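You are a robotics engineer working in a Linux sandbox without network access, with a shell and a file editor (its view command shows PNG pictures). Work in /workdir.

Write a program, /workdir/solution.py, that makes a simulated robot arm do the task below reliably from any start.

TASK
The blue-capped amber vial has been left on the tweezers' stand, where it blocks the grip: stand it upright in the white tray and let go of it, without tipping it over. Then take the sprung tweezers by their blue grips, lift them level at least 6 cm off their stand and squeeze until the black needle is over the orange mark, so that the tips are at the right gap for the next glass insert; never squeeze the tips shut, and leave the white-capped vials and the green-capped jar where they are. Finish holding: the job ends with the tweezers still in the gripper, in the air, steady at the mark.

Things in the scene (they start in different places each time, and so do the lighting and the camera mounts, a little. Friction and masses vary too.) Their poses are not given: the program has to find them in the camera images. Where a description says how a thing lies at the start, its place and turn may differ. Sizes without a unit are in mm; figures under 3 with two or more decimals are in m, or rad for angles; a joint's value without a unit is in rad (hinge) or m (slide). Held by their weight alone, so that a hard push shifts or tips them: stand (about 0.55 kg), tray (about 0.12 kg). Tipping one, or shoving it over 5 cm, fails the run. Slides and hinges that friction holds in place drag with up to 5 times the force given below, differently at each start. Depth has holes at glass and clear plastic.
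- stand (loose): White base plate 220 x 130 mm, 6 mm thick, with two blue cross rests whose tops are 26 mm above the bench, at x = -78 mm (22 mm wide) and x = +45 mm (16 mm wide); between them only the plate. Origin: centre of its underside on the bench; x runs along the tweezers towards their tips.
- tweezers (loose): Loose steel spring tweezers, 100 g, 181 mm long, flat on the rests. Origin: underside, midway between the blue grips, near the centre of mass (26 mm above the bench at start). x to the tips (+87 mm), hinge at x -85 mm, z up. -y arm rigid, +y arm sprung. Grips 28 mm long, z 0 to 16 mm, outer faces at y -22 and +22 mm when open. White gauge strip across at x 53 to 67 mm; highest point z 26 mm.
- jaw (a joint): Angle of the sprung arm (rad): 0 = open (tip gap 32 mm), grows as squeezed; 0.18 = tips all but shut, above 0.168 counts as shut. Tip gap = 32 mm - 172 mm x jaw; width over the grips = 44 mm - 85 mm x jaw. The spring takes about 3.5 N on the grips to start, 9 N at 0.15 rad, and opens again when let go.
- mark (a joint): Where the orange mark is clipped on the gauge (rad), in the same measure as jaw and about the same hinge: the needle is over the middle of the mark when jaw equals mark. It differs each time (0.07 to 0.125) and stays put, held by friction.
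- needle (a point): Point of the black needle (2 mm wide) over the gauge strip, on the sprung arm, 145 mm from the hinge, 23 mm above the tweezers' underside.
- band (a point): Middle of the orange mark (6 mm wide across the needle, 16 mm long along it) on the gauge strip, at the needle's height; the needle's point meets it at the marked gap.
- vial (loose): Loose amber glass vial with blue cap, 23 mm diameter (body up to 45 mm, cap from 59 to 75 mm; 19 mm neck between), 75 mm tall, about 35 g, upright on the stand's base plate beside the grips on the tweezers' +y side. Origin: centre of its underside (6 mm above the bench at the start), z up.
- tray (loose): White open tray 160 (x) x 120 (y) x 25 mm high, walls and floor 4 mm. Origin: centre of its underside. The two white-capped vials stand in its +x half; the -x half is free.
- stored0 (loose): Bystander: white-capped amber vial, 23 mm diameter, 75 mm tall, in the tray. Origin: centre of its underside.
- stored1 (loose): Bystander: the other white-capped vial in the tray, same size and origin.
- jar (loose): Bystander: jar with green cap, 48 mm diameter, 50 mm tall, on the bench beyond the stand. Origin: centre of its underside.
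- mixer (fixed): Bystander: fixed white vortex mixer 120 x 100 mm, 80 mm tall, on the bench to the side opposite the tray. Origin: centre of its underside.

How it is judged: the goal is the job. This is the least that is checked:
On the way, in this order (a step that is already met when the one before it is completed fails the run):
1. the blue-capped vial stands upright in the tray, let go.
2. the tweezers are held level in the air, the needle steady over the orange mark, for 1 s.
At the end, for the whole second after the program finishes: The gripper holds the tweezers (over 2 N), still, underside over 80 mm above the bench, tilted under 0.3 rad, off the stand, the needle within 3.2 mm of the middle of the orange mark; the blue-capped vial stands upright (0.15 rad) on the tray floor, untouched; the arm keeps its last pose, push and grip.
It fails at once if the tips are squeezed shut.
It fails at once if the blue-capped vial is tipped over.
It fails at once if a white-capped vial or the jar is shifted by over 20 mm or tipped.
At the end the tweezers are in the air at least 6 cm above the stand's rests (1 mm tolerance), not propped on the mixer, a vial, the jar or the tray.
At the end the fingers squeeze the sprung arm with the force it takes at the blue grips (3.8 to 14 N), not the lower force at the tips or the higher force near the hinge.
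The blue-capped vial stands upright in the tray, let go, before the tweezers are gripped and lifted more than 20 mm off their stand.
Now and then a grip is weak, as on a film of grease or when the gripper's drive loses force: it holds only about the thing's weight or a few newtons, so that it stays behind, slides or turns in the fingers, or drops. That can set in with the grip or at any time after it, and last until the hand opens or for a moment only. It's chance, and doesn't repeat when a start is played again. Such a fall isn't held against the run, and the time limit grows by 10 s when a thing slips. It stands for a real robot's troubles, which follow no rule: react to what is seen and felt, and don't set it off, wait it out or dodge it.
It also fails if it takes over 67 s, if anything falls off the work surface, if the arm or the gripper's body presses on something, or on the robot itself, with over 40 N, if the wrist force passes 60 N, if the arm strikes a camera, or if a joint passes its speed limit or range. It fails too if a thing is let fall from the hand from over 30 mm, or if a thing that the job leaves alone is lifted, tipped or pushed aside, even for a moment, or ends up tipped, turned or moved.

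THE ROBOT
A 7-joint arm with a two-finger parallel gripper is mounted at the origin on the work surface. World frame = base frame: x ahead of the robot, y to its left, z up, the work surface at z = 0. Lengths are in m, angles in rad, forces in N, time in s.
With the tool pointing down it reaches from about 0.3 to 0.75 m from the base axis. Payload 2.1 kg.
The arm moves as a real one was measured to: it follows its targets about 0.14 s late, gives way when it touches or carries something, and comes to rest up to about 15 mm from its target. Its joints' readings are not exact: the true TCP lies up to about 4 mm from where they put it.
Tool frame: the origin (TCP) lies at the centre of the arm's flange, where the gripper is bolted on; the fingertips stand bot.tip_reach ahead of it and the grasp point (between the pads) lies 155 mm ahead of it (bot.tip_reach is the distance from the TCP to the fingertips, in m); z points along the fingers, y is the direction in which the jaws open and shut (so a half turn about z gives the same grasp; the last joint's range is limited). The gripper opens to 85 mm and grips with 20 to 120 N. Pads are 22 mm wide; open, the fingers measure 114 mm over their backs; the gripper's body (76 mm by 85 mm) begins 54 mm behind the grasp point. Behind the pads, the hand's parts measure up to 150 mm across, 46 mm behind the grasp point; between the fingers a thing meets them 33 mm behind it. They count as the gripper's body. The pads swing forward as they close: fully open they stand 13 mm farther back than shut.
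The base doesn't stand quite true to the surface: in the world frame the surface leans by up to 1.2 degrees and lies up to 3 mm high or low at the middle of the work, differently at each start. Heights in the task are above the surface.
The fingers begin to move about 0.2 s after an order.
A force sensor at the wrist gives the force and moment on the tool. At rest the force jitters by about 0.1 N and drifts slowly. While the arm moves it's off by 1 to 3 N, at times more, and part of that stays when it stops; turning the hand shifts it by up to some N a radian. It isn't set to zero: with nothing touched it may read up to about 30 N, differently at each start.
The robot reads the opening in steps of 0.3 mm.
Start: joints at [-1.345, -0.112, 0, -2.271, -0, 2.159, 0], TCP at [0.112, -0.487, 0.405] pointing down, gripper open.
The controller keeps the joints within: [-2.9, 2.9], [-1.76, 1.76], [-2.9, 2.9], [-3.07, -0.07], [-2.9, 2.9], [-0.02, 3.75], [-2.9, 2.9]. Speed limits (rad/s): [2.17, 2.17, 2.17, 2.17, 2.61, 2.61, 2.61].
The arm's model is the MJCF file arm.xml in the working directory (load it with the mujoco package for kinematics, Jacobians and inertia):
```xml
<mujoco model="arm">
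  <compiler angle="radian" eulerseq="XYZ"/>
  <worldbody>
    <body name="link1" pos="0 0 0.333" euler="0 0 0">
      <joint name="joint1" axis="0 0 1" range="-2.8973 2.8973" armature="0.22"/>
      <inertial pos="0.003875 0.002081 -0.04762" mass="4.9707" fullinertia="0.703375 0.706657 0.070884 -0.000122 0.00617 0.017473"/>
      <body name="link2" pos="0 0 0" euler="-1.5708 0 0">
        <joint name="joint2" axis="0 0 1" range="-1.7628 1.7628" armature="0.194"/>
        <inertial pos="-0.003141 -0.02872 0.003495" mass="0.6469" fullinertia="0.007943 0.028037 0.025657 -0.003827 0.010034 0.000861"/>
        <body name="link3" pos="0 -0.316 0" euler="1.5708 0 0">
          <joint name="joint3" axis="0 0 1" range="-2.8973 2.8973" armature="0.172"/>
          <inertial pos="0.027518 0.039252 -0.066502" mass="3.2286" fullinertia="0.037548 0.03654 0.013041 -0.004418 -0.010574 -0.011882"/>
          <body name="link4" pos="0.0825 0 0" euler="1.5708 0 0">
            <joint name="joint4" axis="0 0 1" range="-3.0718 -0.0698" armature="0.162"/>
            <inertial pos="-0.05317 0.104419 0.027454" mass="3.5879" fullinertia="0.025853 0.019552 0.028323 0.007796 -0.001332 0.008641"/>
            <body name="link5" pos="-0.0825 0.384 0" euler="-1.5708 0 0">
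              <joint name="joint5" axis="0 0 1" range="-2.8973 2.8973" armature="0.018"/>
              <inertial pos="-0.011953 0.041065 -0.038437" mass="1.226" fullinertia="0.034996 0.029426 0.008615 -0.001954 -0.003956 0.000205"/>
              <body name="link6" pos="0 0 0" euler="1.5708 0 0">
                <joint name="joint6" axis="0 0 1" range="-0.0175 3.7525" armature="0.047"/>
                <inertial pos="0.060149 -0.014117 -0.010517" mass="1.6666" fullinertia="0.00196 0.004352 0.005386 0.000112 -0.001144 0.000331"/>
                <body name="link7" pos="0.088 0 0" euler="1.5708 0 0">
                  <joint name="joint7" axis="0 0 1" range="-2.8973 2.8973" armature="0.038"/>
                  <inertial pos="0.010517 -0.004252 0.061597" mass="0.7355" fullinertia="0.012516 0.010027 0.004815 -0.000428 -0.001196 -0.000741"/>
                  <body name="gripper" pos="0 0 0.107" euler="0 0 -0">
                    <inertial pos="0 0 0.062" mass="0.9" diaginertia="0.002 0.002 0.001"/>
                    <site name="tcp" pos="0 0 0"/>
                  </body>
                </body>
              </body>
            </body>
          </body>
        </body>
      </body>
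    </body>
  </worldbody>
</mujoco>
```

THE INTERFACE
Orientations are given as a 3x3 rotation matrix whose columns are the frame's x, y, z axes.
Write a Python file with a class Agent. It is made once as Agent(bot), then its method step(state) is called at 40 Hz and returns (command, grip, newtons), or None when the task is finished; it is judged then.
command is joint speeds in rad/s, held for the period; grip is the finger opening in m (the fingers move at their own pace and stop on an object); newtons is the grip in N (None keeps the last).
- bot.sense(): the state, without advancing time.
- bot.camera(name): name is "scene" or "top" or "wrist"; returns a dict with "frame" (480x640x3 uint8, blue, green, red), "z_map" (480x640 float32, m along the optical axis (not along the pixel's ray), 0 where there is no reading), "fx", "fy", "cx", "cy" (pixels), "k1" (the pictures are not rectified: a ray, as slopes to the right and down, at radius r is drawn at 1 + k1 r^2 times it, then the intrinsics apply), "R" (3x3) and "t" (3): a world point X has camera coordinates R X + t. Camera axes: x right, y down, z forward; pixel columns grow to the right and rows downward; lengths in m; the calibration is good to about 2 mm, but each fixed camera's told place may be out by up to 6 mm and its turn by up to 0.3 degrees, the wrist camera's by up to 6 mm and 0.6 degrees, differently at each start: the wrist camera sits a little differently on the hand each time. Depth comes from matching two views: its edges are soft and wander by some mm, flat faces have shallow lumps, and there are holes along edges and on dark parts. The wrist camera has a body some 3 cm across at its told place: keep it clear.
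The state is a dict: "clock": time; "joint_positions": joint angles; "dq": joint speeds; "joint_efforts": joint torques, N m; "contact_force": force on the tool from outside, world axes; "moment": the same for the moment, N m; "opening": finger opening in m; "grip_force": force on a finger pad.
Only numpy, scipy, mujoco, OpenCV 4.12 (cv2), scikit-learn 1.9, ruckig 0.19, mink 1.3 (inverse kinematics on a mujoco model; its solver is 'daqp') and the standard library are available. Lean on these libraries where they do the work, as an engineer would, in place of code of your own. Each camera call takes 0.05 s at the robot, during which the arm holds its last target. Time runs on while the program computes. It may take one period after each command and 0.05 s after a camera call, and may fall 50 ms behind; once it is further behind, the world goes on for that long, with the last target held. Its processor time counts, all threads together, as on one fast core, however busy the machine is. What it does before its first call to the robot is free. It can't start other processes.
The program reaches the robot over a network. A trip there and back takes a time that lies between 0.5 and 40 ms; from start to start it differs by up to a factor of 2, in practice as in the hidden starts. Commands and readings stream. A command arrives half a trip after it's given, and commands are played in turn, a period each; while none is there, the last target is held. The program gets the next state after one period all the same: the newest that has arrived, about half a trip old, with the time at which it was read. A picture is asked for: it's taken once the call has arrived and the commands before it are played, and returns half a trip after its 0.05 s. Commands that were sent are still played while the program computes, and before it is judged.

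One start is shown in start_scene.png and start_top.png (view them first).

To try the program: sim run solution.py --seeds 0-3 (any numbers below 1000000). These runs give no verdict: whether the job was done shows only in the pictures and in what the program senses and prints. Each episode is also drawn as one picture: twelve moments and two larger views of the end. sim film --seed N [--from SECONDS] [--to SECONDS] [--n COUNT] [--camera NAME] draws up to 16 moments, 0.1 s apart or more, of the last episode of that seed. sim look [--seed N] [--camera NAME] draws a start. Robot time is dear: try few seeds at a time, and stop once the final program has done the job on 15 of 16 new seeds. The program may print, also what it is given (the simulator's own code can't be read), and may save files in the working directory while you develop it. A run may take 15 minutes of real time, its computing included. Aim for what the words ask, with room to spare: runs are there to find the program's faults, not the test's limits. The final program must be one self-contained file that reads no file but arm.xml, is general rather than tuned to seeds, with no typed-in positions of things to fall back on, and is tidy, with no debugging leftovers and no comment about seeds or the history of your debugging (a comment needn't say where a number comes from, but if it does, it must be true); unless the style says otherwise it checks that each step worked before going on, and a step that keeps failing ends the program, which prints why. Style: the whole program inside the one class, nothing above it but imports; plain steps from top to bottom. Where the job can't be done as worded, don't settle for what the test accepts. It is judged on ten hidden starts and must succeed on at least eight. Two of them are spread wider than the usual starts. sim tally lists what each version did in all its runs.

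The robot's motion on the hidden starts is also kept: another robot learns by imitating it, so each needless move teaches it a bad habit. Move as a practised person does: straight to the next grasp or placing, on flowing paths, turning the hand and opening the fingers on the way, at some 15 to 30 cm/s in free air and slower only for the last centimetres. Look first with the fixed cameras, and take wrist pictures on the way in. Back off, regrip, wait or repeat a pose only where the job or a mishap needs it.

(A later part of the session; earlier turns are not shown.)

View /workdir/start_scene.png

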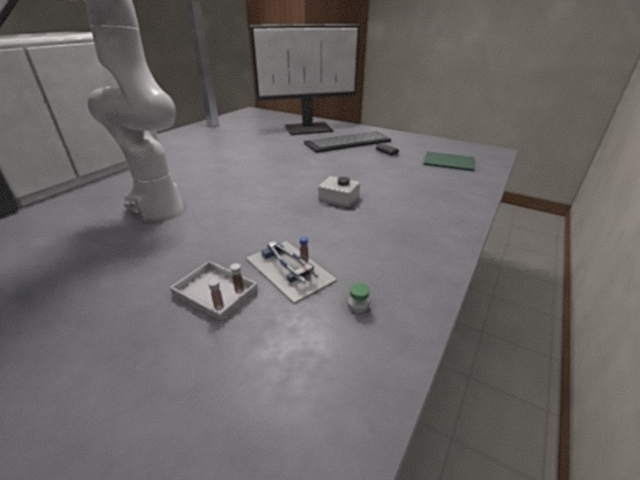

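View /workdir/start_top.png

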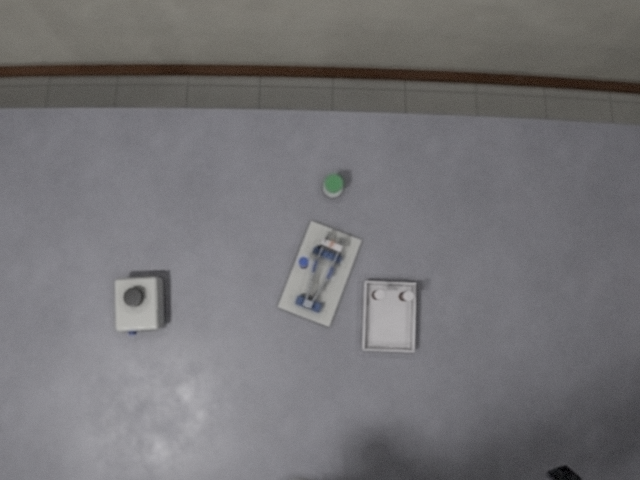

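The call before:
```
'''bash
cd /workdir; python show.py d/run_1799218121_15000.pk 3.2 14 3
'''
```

```text
3.26 [618.6 -14.2 160.1] v229 [-25.6 -12.5   6.  -16.4   1.9   3.1] F [ 1.9 -0.4 -0.7] 50.0 50.1 0.0
3.33 [628.7  -5.3 156.8] v185 [-17.5  -5.4   6.7  -5.2   3.3   2.8] F [ 0.1  0.9 -0.2] 50.0 50.1 0.0
3.46 [639.    2.5 150.2] v117 [-7.4  2.2  5.7  6.5  4.8  2.5] F [0.1 0.9 0.2] 50.0 50.1 0.0
3.53 [641.3   3.3 146.1] v 63 [-5.5  3.7  8.3  7.8  7.4  1.4] F [-0.2  0.8  0.4] 50.0 50.1 0.0
3.61 [641.4   2.6 141.8] v 59 [-6.2  4.2 11.6  6.7 11.9 -1.1] F [-0.3  0.3  0.4] 50.0 50.1 0.0
3.68 [641.4   1.2 136.9] v 68 [-7.1  4.2 15.5  4.8 13.9 -2.9] F [ 0.8 -0.1  0.5] 50.0 50.1 0.0
3.76 [642.3  -0.2 131. ] v 81 [-6.8  3.8 19.3  2.8 12.7 -3.3] F [-1.1 -0.6  0.3] 50.0 50.1 0.0
3.83 [643.7  -1.5 123.7] v101 [-5.6  2.8 21.9  1.1 10.2 -3. ] F [-1.1  0.6  0.3] 50.0 50.1 0.0
3.91 [645.1  -2.4 114.8] v121 [-4.2  1.9 21.6 -0.2  7.8 -2.6] F [-0.2  0.9 -0.5] 50.0 50.1 0.0
3.98 [646.3  -2.9 104.9] v133 [-3.1  1.5 18.4 -0.8  6.3 -2.2] F [0.6 1.1 1. ] 50.0 50.1 0.0
4.06 [646.9  -3.   95. ] v132 [-2.4  1.3 13.2 -1.   5.8 -2. ] F [-0.6  1.4  0.2] 50.0 50.1 0.0
4.13 [647.2  -3.   86.3] v116 [-2.1  1.3  7.3 -1.1  5.8 -2. ] F [-1.   0.3 -0.7] 50.0 50.1 0.0
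4.21 [647.4  -3.1  79.7] v 88 [-1.9  1.2  1.7 -1.1  5.8 -2. ] F [-0.3  0.7 -1.1] 12.0 50.1 0.0
4.28 [647.5  -3.2  75.7] v 54 [-1.8  1.1 -2.2 -1.2  5.5 -2. ] F [-0.8  0.4 -0.8] 12.0 50.1 0.0
4.36 [647.7  -3.3  74.1] v 22 [-1.6  1.  -3.8 -1.4  4.8 -1.8] F [-0.1  0.2 -0.9] 12.0 50.1 0.0
4.43 [648.1  -3.5  74.2] v  6 [-1.2  0.8 -3.8 -1.6  3.6 -1.3] F [-0.4  0.1 -0.2] 12.0 47.7 0.0
4.51 [648.8  -3.6  74.7] v 12 [-0.5  0.7 -3.2 -1.7  2.1 -0.7] F [-0.5  0.1 -0.1] 12.0 36.9 0.0
4.58 [649.4  -3.7  75.2] v 10 [ 0.   0.6 -2.7 -1.9  1.  -0.3] F [-0.5  0.1 -0.1] 12.0 25.4 0.0
4.66 [649.8  -3.8  75.6] v  8 [ 0.5  0.5 -2.3 -2.   0.1  0.1] F [-0.7  0.1 -0.5] 12.0 21.9 25.3
4.73 [649.9  -3.9  75.6] v  2 [ 0.6  0.4 -2.7 -2.1 -0.1  0.1] F [-0.6  0.4 -0.6] 12.0 21.9 25.3
4.81 [649.9  -3.9  75.6] v  1 [ 0.6  0.4 -5.4 -2.2 -0.1  0. ] F [-0.6  0.3 -0.5] 12.0 21.9 25.3
4.88 [650.   -4.   75.7] v  2 [  0.7   0.3 -12.2  -2.2  -0.4   0.1] F [-0.9  0.3 -0.7] 12.0 21.9 25.3
4.96 [651.   -4.   76.6] v 18 [  1.7   0.3 -21.4  -2.2  -2.3   1. ] F [-0.9  0.7 -0.6] 12.0 21.9 25.3
5.03 [653.1  -4.   79.2] v 45 [  3.8   0.3 -29.7  -2.3  -5.9   2.7] F [-0.4  0.3 -1. ] 12.0 21.9 25.3
5.11 [654.7  -4.1  84.7] v 76 [  5.4   0.2 -33.5  -2.3  -6.9   3.1] F [-0.9 -0.4 -1.7] 12.0 21.9 25.3
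5.18 [655.7  -4.2  93.2] v113 [  6.8   1.  -30.7  -2.4  -6.6   2.9] F [-1.4  0.7 -1. ] 12.0 21.9 25.3
5.32 [655.9  -4.5 110. ] v126 [  8.9   4.2 -15.7  -2.8  -8.    3.3] F [-0.9  0.2  0.3] 12.0 21.9 25.3
5.39 [655.7  -5.2 116.7] v 90 [12.6 11.  -9.1 -3.8 -9.   3.2] F [-0.1  0.8  0.3] 12.0 21.9 25.3
5.47 [655.1  -7.6 120.5] v 60 [18.  20.1 -5.3 -6.5 -9.6  2. ] F [-0.5  0.5  0.8] 12.0 21.9 25.3
5.54 [653.1 -13.1 121.2] v 79 [24.  30.  -4.6 -7.5 -8.7 -0. ] F [0.3 2.  0.2] 12.0 21.9 25.3
5.62 [648.3 -23.1 119.8] v149 [28.5 38.  -5.9 -6.9 -3.2 -3.8] F [-0.3  1.1 -1.7] 12.0 21.9 25.3
5.69 [641.3 -38.  117.9] v221 [31.3 41.7 -7.8 -5.9  3.6 -7.6] F [ 0.   0.9 -2.5] 12.0 21.9 25.3
5.77 [633.3 -57.1 116.4] v276 [33.  41.2 -9.3 -5.3  7.1 -9.4] F [ 0.3  1.7 -0.5] 12.0 21.9 25.3
5.84 [624.2 -78.5 115.7] v310 [ 33.7  38.4 -10.1  -5.2   8.3  -9.7] F [ 1.3 -0.9  0.1] 12.0 21.9 25.3
5.92 [ 614.3 -100.4  115.5] v320 [ 33.5  35.2 -10.2  -5.1   8.1  -9.1] F [0.  0.  0.2] 12.0 21.9 25.3
5.99 [ 603.8 -121.6  115.9] v316 [32.7 32.5 -9.9 -4.7  7.3 -8.3] F [-0.4 -1.3 -0.6] 12.0 21.9 25.3
6.07 [ 593.1 -141.7  116.5] v304 [31.7 31.  -9.3 -3.7  6.3 -7.5] F [-0.6  0.1  0.7] 12.0 21.9 25.3
6.14 [ 582.3 -160.8  117. ] v293 [30.7 30.6 -8.8 -2.3  5.3 -6.8] F [-1.5 -1.5  1.3] 12.0 21.9 25.3
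6.22 [ 571.6 -179.3  117.5] v285 [29.7 30.7 -8.3 -0.7  4.5 -6.3] F [-1.1  1.2  1.5] 12.0 21.9 25.3
6.29 [ 561.  -197.5  117.8] v282 [28.8 31.  -7.9  0.8  3.9 -5.9] F [-2.   0.8  0.4] 12.0 21.9 25.3
6.37 [ 550.5 -215.8  118. ] v282 [28.  31.4 -7.7  2.1  3.5 -5.5] F [ 0.  -1.  -1.2] 12.0 21.9 25.3
6.44 [ 540.  -234.3  118.2] v283 [27.2 31.5 -7.6  3.   3.3 -5.3] F [-0.7 -1.  -1.7] 12.0 21.9 25.3
6.52 [ 529.5 -252.9  118.3] v285 [26.3 31.1 -7.5  3.5  3.2 -5.1] F [-0.9 -0.6 -0.5] 12.0 21.9 25.3
6.59 [ 519.1 -271.6  118.4] v285 [24.2 28.5 -7.4  3.7  3.1 -5. ] F [-0.9 -0.1 -1.6] 12.0 21.9 25.3
6.67 [ 508.9 -289.8  118.4] v278 [20.3 22.5 -7.3  3.5  3.1 -4.8] F [-0.8 -1.6  0.4] 12.0 21.9 25.3
6.79 [ 494.3 -314.1  118.5] v227 [10.1  6.4 -6.7  0.6  2.9 -4.3] F [-0.7 -0.3  0.1] 12.0 21.9 25.3
6.87 [ 488.6 -323.   118.5] v140 [ 6.6  1.8 -4.2 -0.1  2.7 -3.7] F [-1.3 -0.8  0.4] 12.0 21.9 25.3
6.94 [ 484.9 -328.7  118.5] v 91 [ 3.6 -2.8  1.1  0.1  2.  -2.8] F [-0.2 -0.2  0.1] 12.0 21.9 25.3
7.02 [ 482.9 -331.8  118.1] v 49 [ 1.6 -5.7  8.3  0.5  0.2 -2.1] F [-0.  -0.7  0.4] 12.0 21.9 25.3
7.09 [ 481.8 -332.2  116.3] v 28 [ 0.5 -6.2 15.   1.  -2.4 -1.6] F [ 0.3 -0.4  0.6] 12.0 21.9 25.3
7.17 [ 481.2 -331.2  112.3] v 55 [-0.2 -5.1 19.1  1.7 -4.5 -1.2] F [-1.4 -0.4  0.3] 12.0 21.9 25.3
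7.24 [ 480.6 -329.8  106. ] v 86 [-0.8 -3.7 18.8  2.5 -5.2 -0.8] F [-0.9 -0.2  1.1] 12.0 21.9 25.3
7.32 [ 480.  -328.5   98.3] v104 [-1.3 -2.5 14.5  3.3 -4.2 -0.2] F [-0.9 -0.6  0.1] 12.0 21.9 25.3
7.39 [ 479.6 -327.6   90.8] v102 [-1.7 -1.6  9.2  3.9 -1.9  0.4] F [-0.2 -0.5  0.4] 12.0 21.9 25.3
7.47 [ 479.5 -327.1   84.7] v 82 [-1.9 -1.1  5.   4.4  0.4  0.9] F [-0.2  0.  -0.2] 12.0 21.9 25.3
7.54 [ 479.4 -326.8   80.4] v 57 [-1.9 -0.7  2.6  4.6  1.7  1.2] F [ 0.3 -0.1 -0.6] 12.0 21.9 25.3
7.62 [ 479.5 -326.6   77.8] v 35 [-1.9 -0.5  1.9  4.8  2.   1.4] F [-0.5  0.1  0.4] 12.0 21.9 25.3
7.69 [ 479.7 -326.5   76.3] v 20 [-1.6 -0.4  2.3  5.   1.5  1.5] F [-0.2 -0.2 -0.3] 12.0 21.9 25.3
7.77 [ 480.  -326.5   75.4] v 13 [-1.3 -0.4  3.2  5.1  0.6  1.5] F [-0.1 -0.1 -0.2] 12.0 21.9 25.3
7.84 [ 480.3 -326.4   74.5] v 13 [-1.  -0.4  4.2  5.3 -0.3  1.5] F [-0.2 -0.2 -0.2] 12.0 21.9 25.3
7.92 [ 480.9 -326.6   73.7] v 12 [-0.5 -0.5  2.   5.5 -2.2  1.3] F [-0.5 -0.1  3.1] 66.0 21.9 25.5
7.99 [ 481.2 -326.7   73.8] v  5 [-0.1 -0.7  2.1  5.6 -3.6  1.1] F [-0.5 -0.1  2.1] 66.0 21.9 25.5
8.07 [ 481.2 -326.7   73.8] v  0 [-0.1 -0.7  2.1  5.6 -3.6  1.1] F [-0.6 -0.1  1.9] 66.0 21.9 25.5
8.14 [ 481.2 -326.7   73.7] v  0 [-0.2 -0.7  2.   5.7 -3.5  1.1] F [-0.6 -0.3  0.3] 66.0 24.4 0.0
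8.22 [ 481.1 -326.5   73.4] v  5 [-0.2 -0.5  1.7  5.8 -3.   1.3] F [-0.2  0.3  0. ] 66.0 35.1 0.0
8.29 [ 481.1 -326.3   73.1] v  6 [-0.3 -0.3  0.4  6.  -2.4  1.5] F [-0.4 -0.3  0.1] 66.0 46.3 0.0
8.37 [ 481.  -326.2   72.9] v  3 [-0.3 -0.2 -3.8  6.1 -2.1  1.6] F [-0.5 -0.2 -0.1] 66.0 57.4 0.0
8.44 [ 481.1 -326.2   72.9] v  1 [ -0.3  -0.1 -12.3   6.2  -2.1   1.6] F [-0.5 -0.1  0. ] 66.0 65.8 0.0
8.52 [ 481.5 -326.4   73.3] v  9 [  0.2  -0.4 -24.1   6.2  -3.    1.5] F [-0.5 -0.1 -0.9] 66.0 66.1 0.0
8.59 [ 482.4 -327.    76. ] v 39 [  1.   -0.9 -35.2   6.3  -3.7   1.4] F [-0.6 -0.3 -1.8] 66.0 66.1 0.0
8.67 [ 483.3 -327.5   82.9] v 92 [  2.   -1.5 -41.5   6.3  -2.1   1.9] F [-1.1 -0.5 -1.5] 66.0 66.1 0.0
8.80 [ 485.2 -328.6  104.2] v161 [  3.8  -2.6 -30.1   6.5  -2.1   2.5] F [ 0.4 -0.3  0.5] 66.0 66.1 0.0
8.88 [ 485.6 -328.8  116.3] v161 [  3.5  -4.4 -23.5   6.5  -5.2   2.4] F [ 0.  -0.5  0.6] 66.0 66.1 0.0
8.95 [ 485.3 -328.2  126.1] v131 [  0.7  -8.7 -15.4   5.6  -6.7   2.5] F [-0.6 -1.6  0.6] 66.0 66.1 0.0
9.03 [ 485.5 -326.8  133.2] v 97 [ -3.5 -16.2  -8.3   3.8  -7.5   3.2] F [-0.2 -0.7  1.2] 66.0 66.1 0.0
9.10 [ 487.2 -323.3  137.2] v 73 [ -8.1 -25.8  -4.3   1.3  -7.7   4.2] F [-0.5 -1.4  1.3] 66.0 66.1 0.0
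9.18 [ 491.2 -316.5  138.3] v106 [-12.3 -35.6  -3.   -1.   -6.9   5.2] F [-1.2 -2.4  0.6] 66.0 66.1 0.0
9.25 [ 497.7 -305.1  137.8] v175 [-15.  -42.8  -3.3  -2.7  -5.2   6.1] F [-0.8 -1.9 -0.4] 66.0 66.1 0.0
9.32 [ 506.2 -288.9  137.1] v245 [-15.8 -45.4  -3.9  -3.3  -3.2   6.9] F [-1.2 -1.3 -0. ] 66.0 66.1 0.0
9.40 [ 516.2 -269.2  136.5] v295 [-15.1 -44.5  -4.3  -2.6  -1.5   7.6] F [-1.2 -0.5 -0.4] 66.0 66.1 0.0
9.47 [ 526.6 -247.7  136.3] v318 [-13.9 -41.8  -4.3  -1.2  -0.8   7.9] F [0.1 0.6 0. ] 66.0 66.1 0.0
9.55 [ 536.4 -225.8  136.3] v319 [-13.5 -38.8  -4.1   0.   -0.5   8.2] F [ 0.7 -0.9 -0. ] 66.0 66.1 0.0
9.62 [ 544.9 -204.5  136.3] v307 [-14.2 -36.3  -3.9   0.7  -0.2   8.2] F [0.9 0.3 1.1] 66.0 66.1 0.0
9.70 [ 552.2 -183.9  136.3] v292 [-16.2 -34.5  -3.7   0.7   0.2   8.3] F [ 1.2 -0.9 -0.8] 66.0 66.1 0.0
9.78 [ 558.8 -164.   136.6] v279 [-18.9 -33.5  -3.2   0.2  -0.2   8.4] F [ 1.   0.5 -1.5] 66.0 66.1 0.0
9.85 [ 565.4 -144.7  137.6] v272 [-21.6 -33.   -2.1  -0.6  -1.1   8.6] F [-1.7  0.4 -0.1] 66.0 66.1 0.0
9.93 [ 572.5 -125.7  138.9] v270 [-23.7 -32.9  -0.6  -1.3  -1.6   8.9] F [-0.9 -0.3 -0.1] 66.0 66.1 0.0
10.00 [ 580.3 -107.   140. ] v271 [-24.7 -31.9   0.7  -1.9  -1.6   9.1] F [-0.4 -0.2  1.8] 66.0 66.1 0.0
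10.07 [588.5 -88.4 140.7] v271 [-23.7 -28.    1.6  -2.2  -1.1   9.3] F [-0.2 -0.5  0.5] 66.0 66.1 0.0
10.15 [596.6 -70.6 140.9] v260 [-20.9 -21.    2.2  -2.   -0.2   9.3] F [-1.1  1.1  0.8] 66.0 66.1 0.0
10.22 [603.9 -54.9 140.4] v231 [-16.9 -11.9   3.6  -1.2   0.9   9.1] F [ 0.3 -0.1 -1. ] 66.0 66.1 0.0
10.30 [609.9 -42.6 139.2] v184 [-12.2  -2.4   6.1  -0.3   1.8   8.6] F [ 1.3  0.6 -0.6] 66.0 66.1 0.0
10.43 [616.  -31.8 134.9] v105 [-6.3  7.9  7.4  0.8  3.4  6.4] F [-0.2  1.2  0.2] 66.0 66.1 0.0
10.50 [617.  -30.8 131.4] v 50 [-5.3  9.5 10.5 -0.1 10.1  4. ] F [-0.3  0.7  0.3] 66.0 66.1 0.0
10.57 [616.7 -32.  127.1] v 60 [-5.4  9.4 13.6 -2.  20.2  0.5] F [-0.1  0.2 -0.2] 66.0 66.1 0.0
10.65 [617.5 -34.  122. ] v 73 [-4.4  8.6 17.2 -3.6 25.1 -2.2] F [-1.1  0.   0.3] 66.0 66.1 0.0
10.72 [619.6 -36.1 115.9] v 90 [-2.3  7.3 20.9 -4.2 23.3 -3.6] F [-1.3 -1.   0.4] 66.0 66.1 0.0
10.80 [621.7 -37.8 108.3] v108 [-0.1  5.7 24.1 -3.8 17.3 -4.2] F [ 0.4 -0.8  0.6] 66.0 66.1 0.0
10.88 [623.  -39.1  98.9] v128 [ 1.2  4.5 25.8 -3.3 12.3 -4.3] F [-0.6  0.1  0.3] 66.0 66.1 0.0
10.95 [623.4 -39.8  88. ] v145 [ 1.6  3.8 25.6 -3.2 10.  -4.4] F [-0.2  1.1  0.6] 66.0 66.1 0.0
11.03 [623.4 -40.3  76.4] v155 [ 1.5  3.3 23.1 -3.2  8.9 -4.5] F [ 0.7 -0.1  0.3] 66.0 66.1 0.0
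11.10 [623.1 -40.7  64.9] v153 [ 1.2  2.9 18.7 -3.2  8.3 -4.7] F [-0.3 -0.4 -0.1] 66.0 66.1 0.0
11.18 [622.7 -41.1  54.5] v139 [ 0.9  2.5 13.5 -3.2  7.6 -5. ] F [ 0.1 -0.6 -1.4] 66.0 66.1 0.0
11.25 [622.5 -41.5  45.9] v115 [ 0.7  2.1  8.  -3.4  6.9 -5.1] F [-0.8  0.2 -0.6] 66.0 66.1 0.0
11.32 [622.4 -41.9  39.5] v 85 [ 0.6  1.7  2.9 -3.7  5.9 -5. ] F [-0.6  0.2 -0.8] 39.3 66.1 0.0
11.40 [622.3 -42.3  35.6] v 53 [ 0.5  1.3 -0.8 -4.1  4.9 -4.9] F [-0.8  0.6 -0.7] 39.3 66.1 0.0
11.47 [622.5 -42.6  33.8] v 23 [ 0.7  1.  -2.5 -4.4  3.7 -4.6] F [-0.8 -0.2  0. ] 39.3 66.1 0.0
11.55 [622.9 -42.8  33.8] v  6 [ 1.   0.8 -2.6 -4.6  2.3 -4.2] F [-0.1  0.   0.8] 39.3 63.7 0.0
11.62 [623.3 -43.   33.9] v  7 [ 1.5  0.6 -2.5 -4.8  0.6 -3.6] F [-0.1  0.2  0.5] 39.3 52.9 0.0
11.70 [623.8 -43.2  34.2] v  8 [ 2.   0.4 -2.2 -5.  -1.2 -3.1] F [-1.5  0.7  8.6] 39.3 41.8 6.1
11.78 [624.3 -43.4  34.8] v 11 [ 2.5  0.1 -1.6 -5.3 -3.3 -2.4] F [-0.8  0.2  0.9] 39.3 39.3 5.5
11.85 [624.3 -43.5  34.8] v  1 [ 2.5  0.1 -2.  -5.3 -3.5 -2.4] F [-0.6  0.3  1.5] 39.3 39.3 5.5
11.93 [624.3 -43.4  34.8] v  0 [ 2.5  0.1 -4.8 -5.3 -4.4 -2.4] F [-0.5  0.3  1.5] 39.3 39.3 5.5
12.00 [624.3 -43.4  34.8] v  0 [  2.5   0.1 -11.7  -5.3  -6.8  -2.4] F [-0.4  0.2  1.7] 39.3 39.3 5.5
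12.07 [624.4 -43.5  35. ] v  4 [  2.6   0.1 -21.6  -5.3 -10.6  -2.3] F [-0.4  0.  -0.7] 39.3 39.3 5.5
12.15 [624.4 -43.7  36.6] v 22 [  2.6  -0.1 -31.2  -5.6 -14.1  -2.5] F [-0.1  0.  -1.3] 39.3 39.3 5.5
12.22 [623.8 -43.9  41.4] v 64 [  2.   -0.3 -37.7  -6.1 -14.6  -3.9] F [-1.3 -0.2 -2.5] 39.3 39.3 5.5
12.30 [623.1 -44.2  49.9] v114 [  1.3  -0.7 -40.4  -6.8 -14.5  -5.6] F [ 0.6  0.6 -1.6] 39.3 39.3 5.5
12.38 [622.5 -44.6  61.3] v153 [  0.7  -1.  -39.2  -6.3 -14.5  -7.2] F [ 0.1 -0.5 -2.2] 39.3 39.3 5.5
12.45 [622.  -44.9  74.3] v173 [  0.2  -1.4 -33.3  -4.9 -14.3  -8.4] F [-0.3  0.4 -1.1] 37.0 39.3 5.5
12.53 [621.6 -45.3  87. ] v169 [ -0.3  -1.7 -23.5  -3.3 -13.9  -9.1] F [-0.   1.2 -0.3] 37.0 39.3 5.5
12.60 [621.2 -45.5  97.3] v137 [ -0.6  -1.9 -13.7  -1.5 -14.1  -9.1] F [-1.1  0.7  1.1] 37.0 39.3 5.5
12.68 [621.  -45.6 103.8] v 87 [ -0.8  -2.1  -7.2   0.  -14.6  -9. ] F [-0.7  0.5  0.2] 37.0 37.2 6.3
12.75 [620.7 -45.5 106.3] v 34 [ -1.1  -2.   -4.7   1.  -14.   -8.6] F [-0.5  0.2  0.2] 37.0 37.2 6.3
12.82 [620.2 -45.3 106.2] v  8 [ -1.6  -1.7  -4.7   1.6 -11.6  -8. ] F [-0.8  0.2 -0.9] 37.0 37.2 6.3
12.90 [619.5 -44.9 106. ] v 10 [-2.3 -1.3 -5.   1.7 -8.5 -7.2] F [-0.4  0.4 -0.5] 37.0 37.2 6.3
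12.97 [619.1 -44.6 105.8] v  8 [-2.7 -1.  -5.1  1.7 -6.1 -6.1] F [-0.3  0.2 -1. ] 37.0 37.2 6.3
13.05 [618.8 -44.3 105.7] v  6 [-3.  -0.7 -5.2  1.5 -4.4 -4.9] F [-0.2  0.2 -0.9] 37.0 37.2 6.3
13.12 [618.6 -44.1 105.6] v  3 [-3.2 -0.5 -5.3  1.4 -3.5 -4.2] F [-0.6  0.3 -0.9] 37.0 37.2 6.3
13.20 [618.6 -44.  105.6] v  1 [-3.2 -0.5 -5.3  1.4 -3.2 -4. ] F [-0.5  0.2 -0.8] 37.0 37.2 6.3
13.28 [618.6 -44.  105.6] v  0 [-3.2 -0.4 -5.3  1.4 -3.  -3.9] F [-0.6  0.2 -0.8] 37.0 37.2 6.3
13.35 [618.6 -44.  105.6] v  0 [-3.2 -0.4 -5.3  1.3 -3.  -3.9] F [-0.6  0.3 -0.9] 37.0 37.2 6.3
13.48 [618.6 -44.  105.6] v  0 [-3.2 -0.4 -5.3  1.3 -3.  -3.8] F [-0.7  0.3 -0.8] 37.0 37.2 6.3
13.56 [618.6 -44.  105.6] v  0 [-3.2 -0.4 -5.3  1.3 -3.  -3.8] F [-0.7  0.3 -0.7] 37.0 37.2 6.3
13.63 [618.6 -44.  105.6] v  0 [-3.2 -0.4 -5.3  1.3 -3.  -3.8] F [-0.6  0.3 -0.9] 37.0 37.2 6.3
13.71 [618.6 -44.  105.6] v  0 [-3.2 -0.4 -5.3  1.3 -3.  -3.8] F [-0.7  0.2 -0.8] 37.0 37.2 6.3
13.78 [618.6 -44.  105.6] v  0 [-3.2 -0.4 -5.3  1.3 -3.  -3.8] F [-0.6  0.3 -0.9] 37.0 37.2 6.3
13.86 [618.6 -44.  105.6] v  0 [-3.2 -0.4 -5.3  1.3 -3.  -3.8] F [-0.5  0.3 -0.8] 37.0 37.2 6.3
13.93 [618.6 -44.  105.6] v  0 [-3.2 -0.4 -5.3  1.3 -3.  -3.8] F [-0.5  0.3 -0.7] 37.0 37.2 6.3
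```

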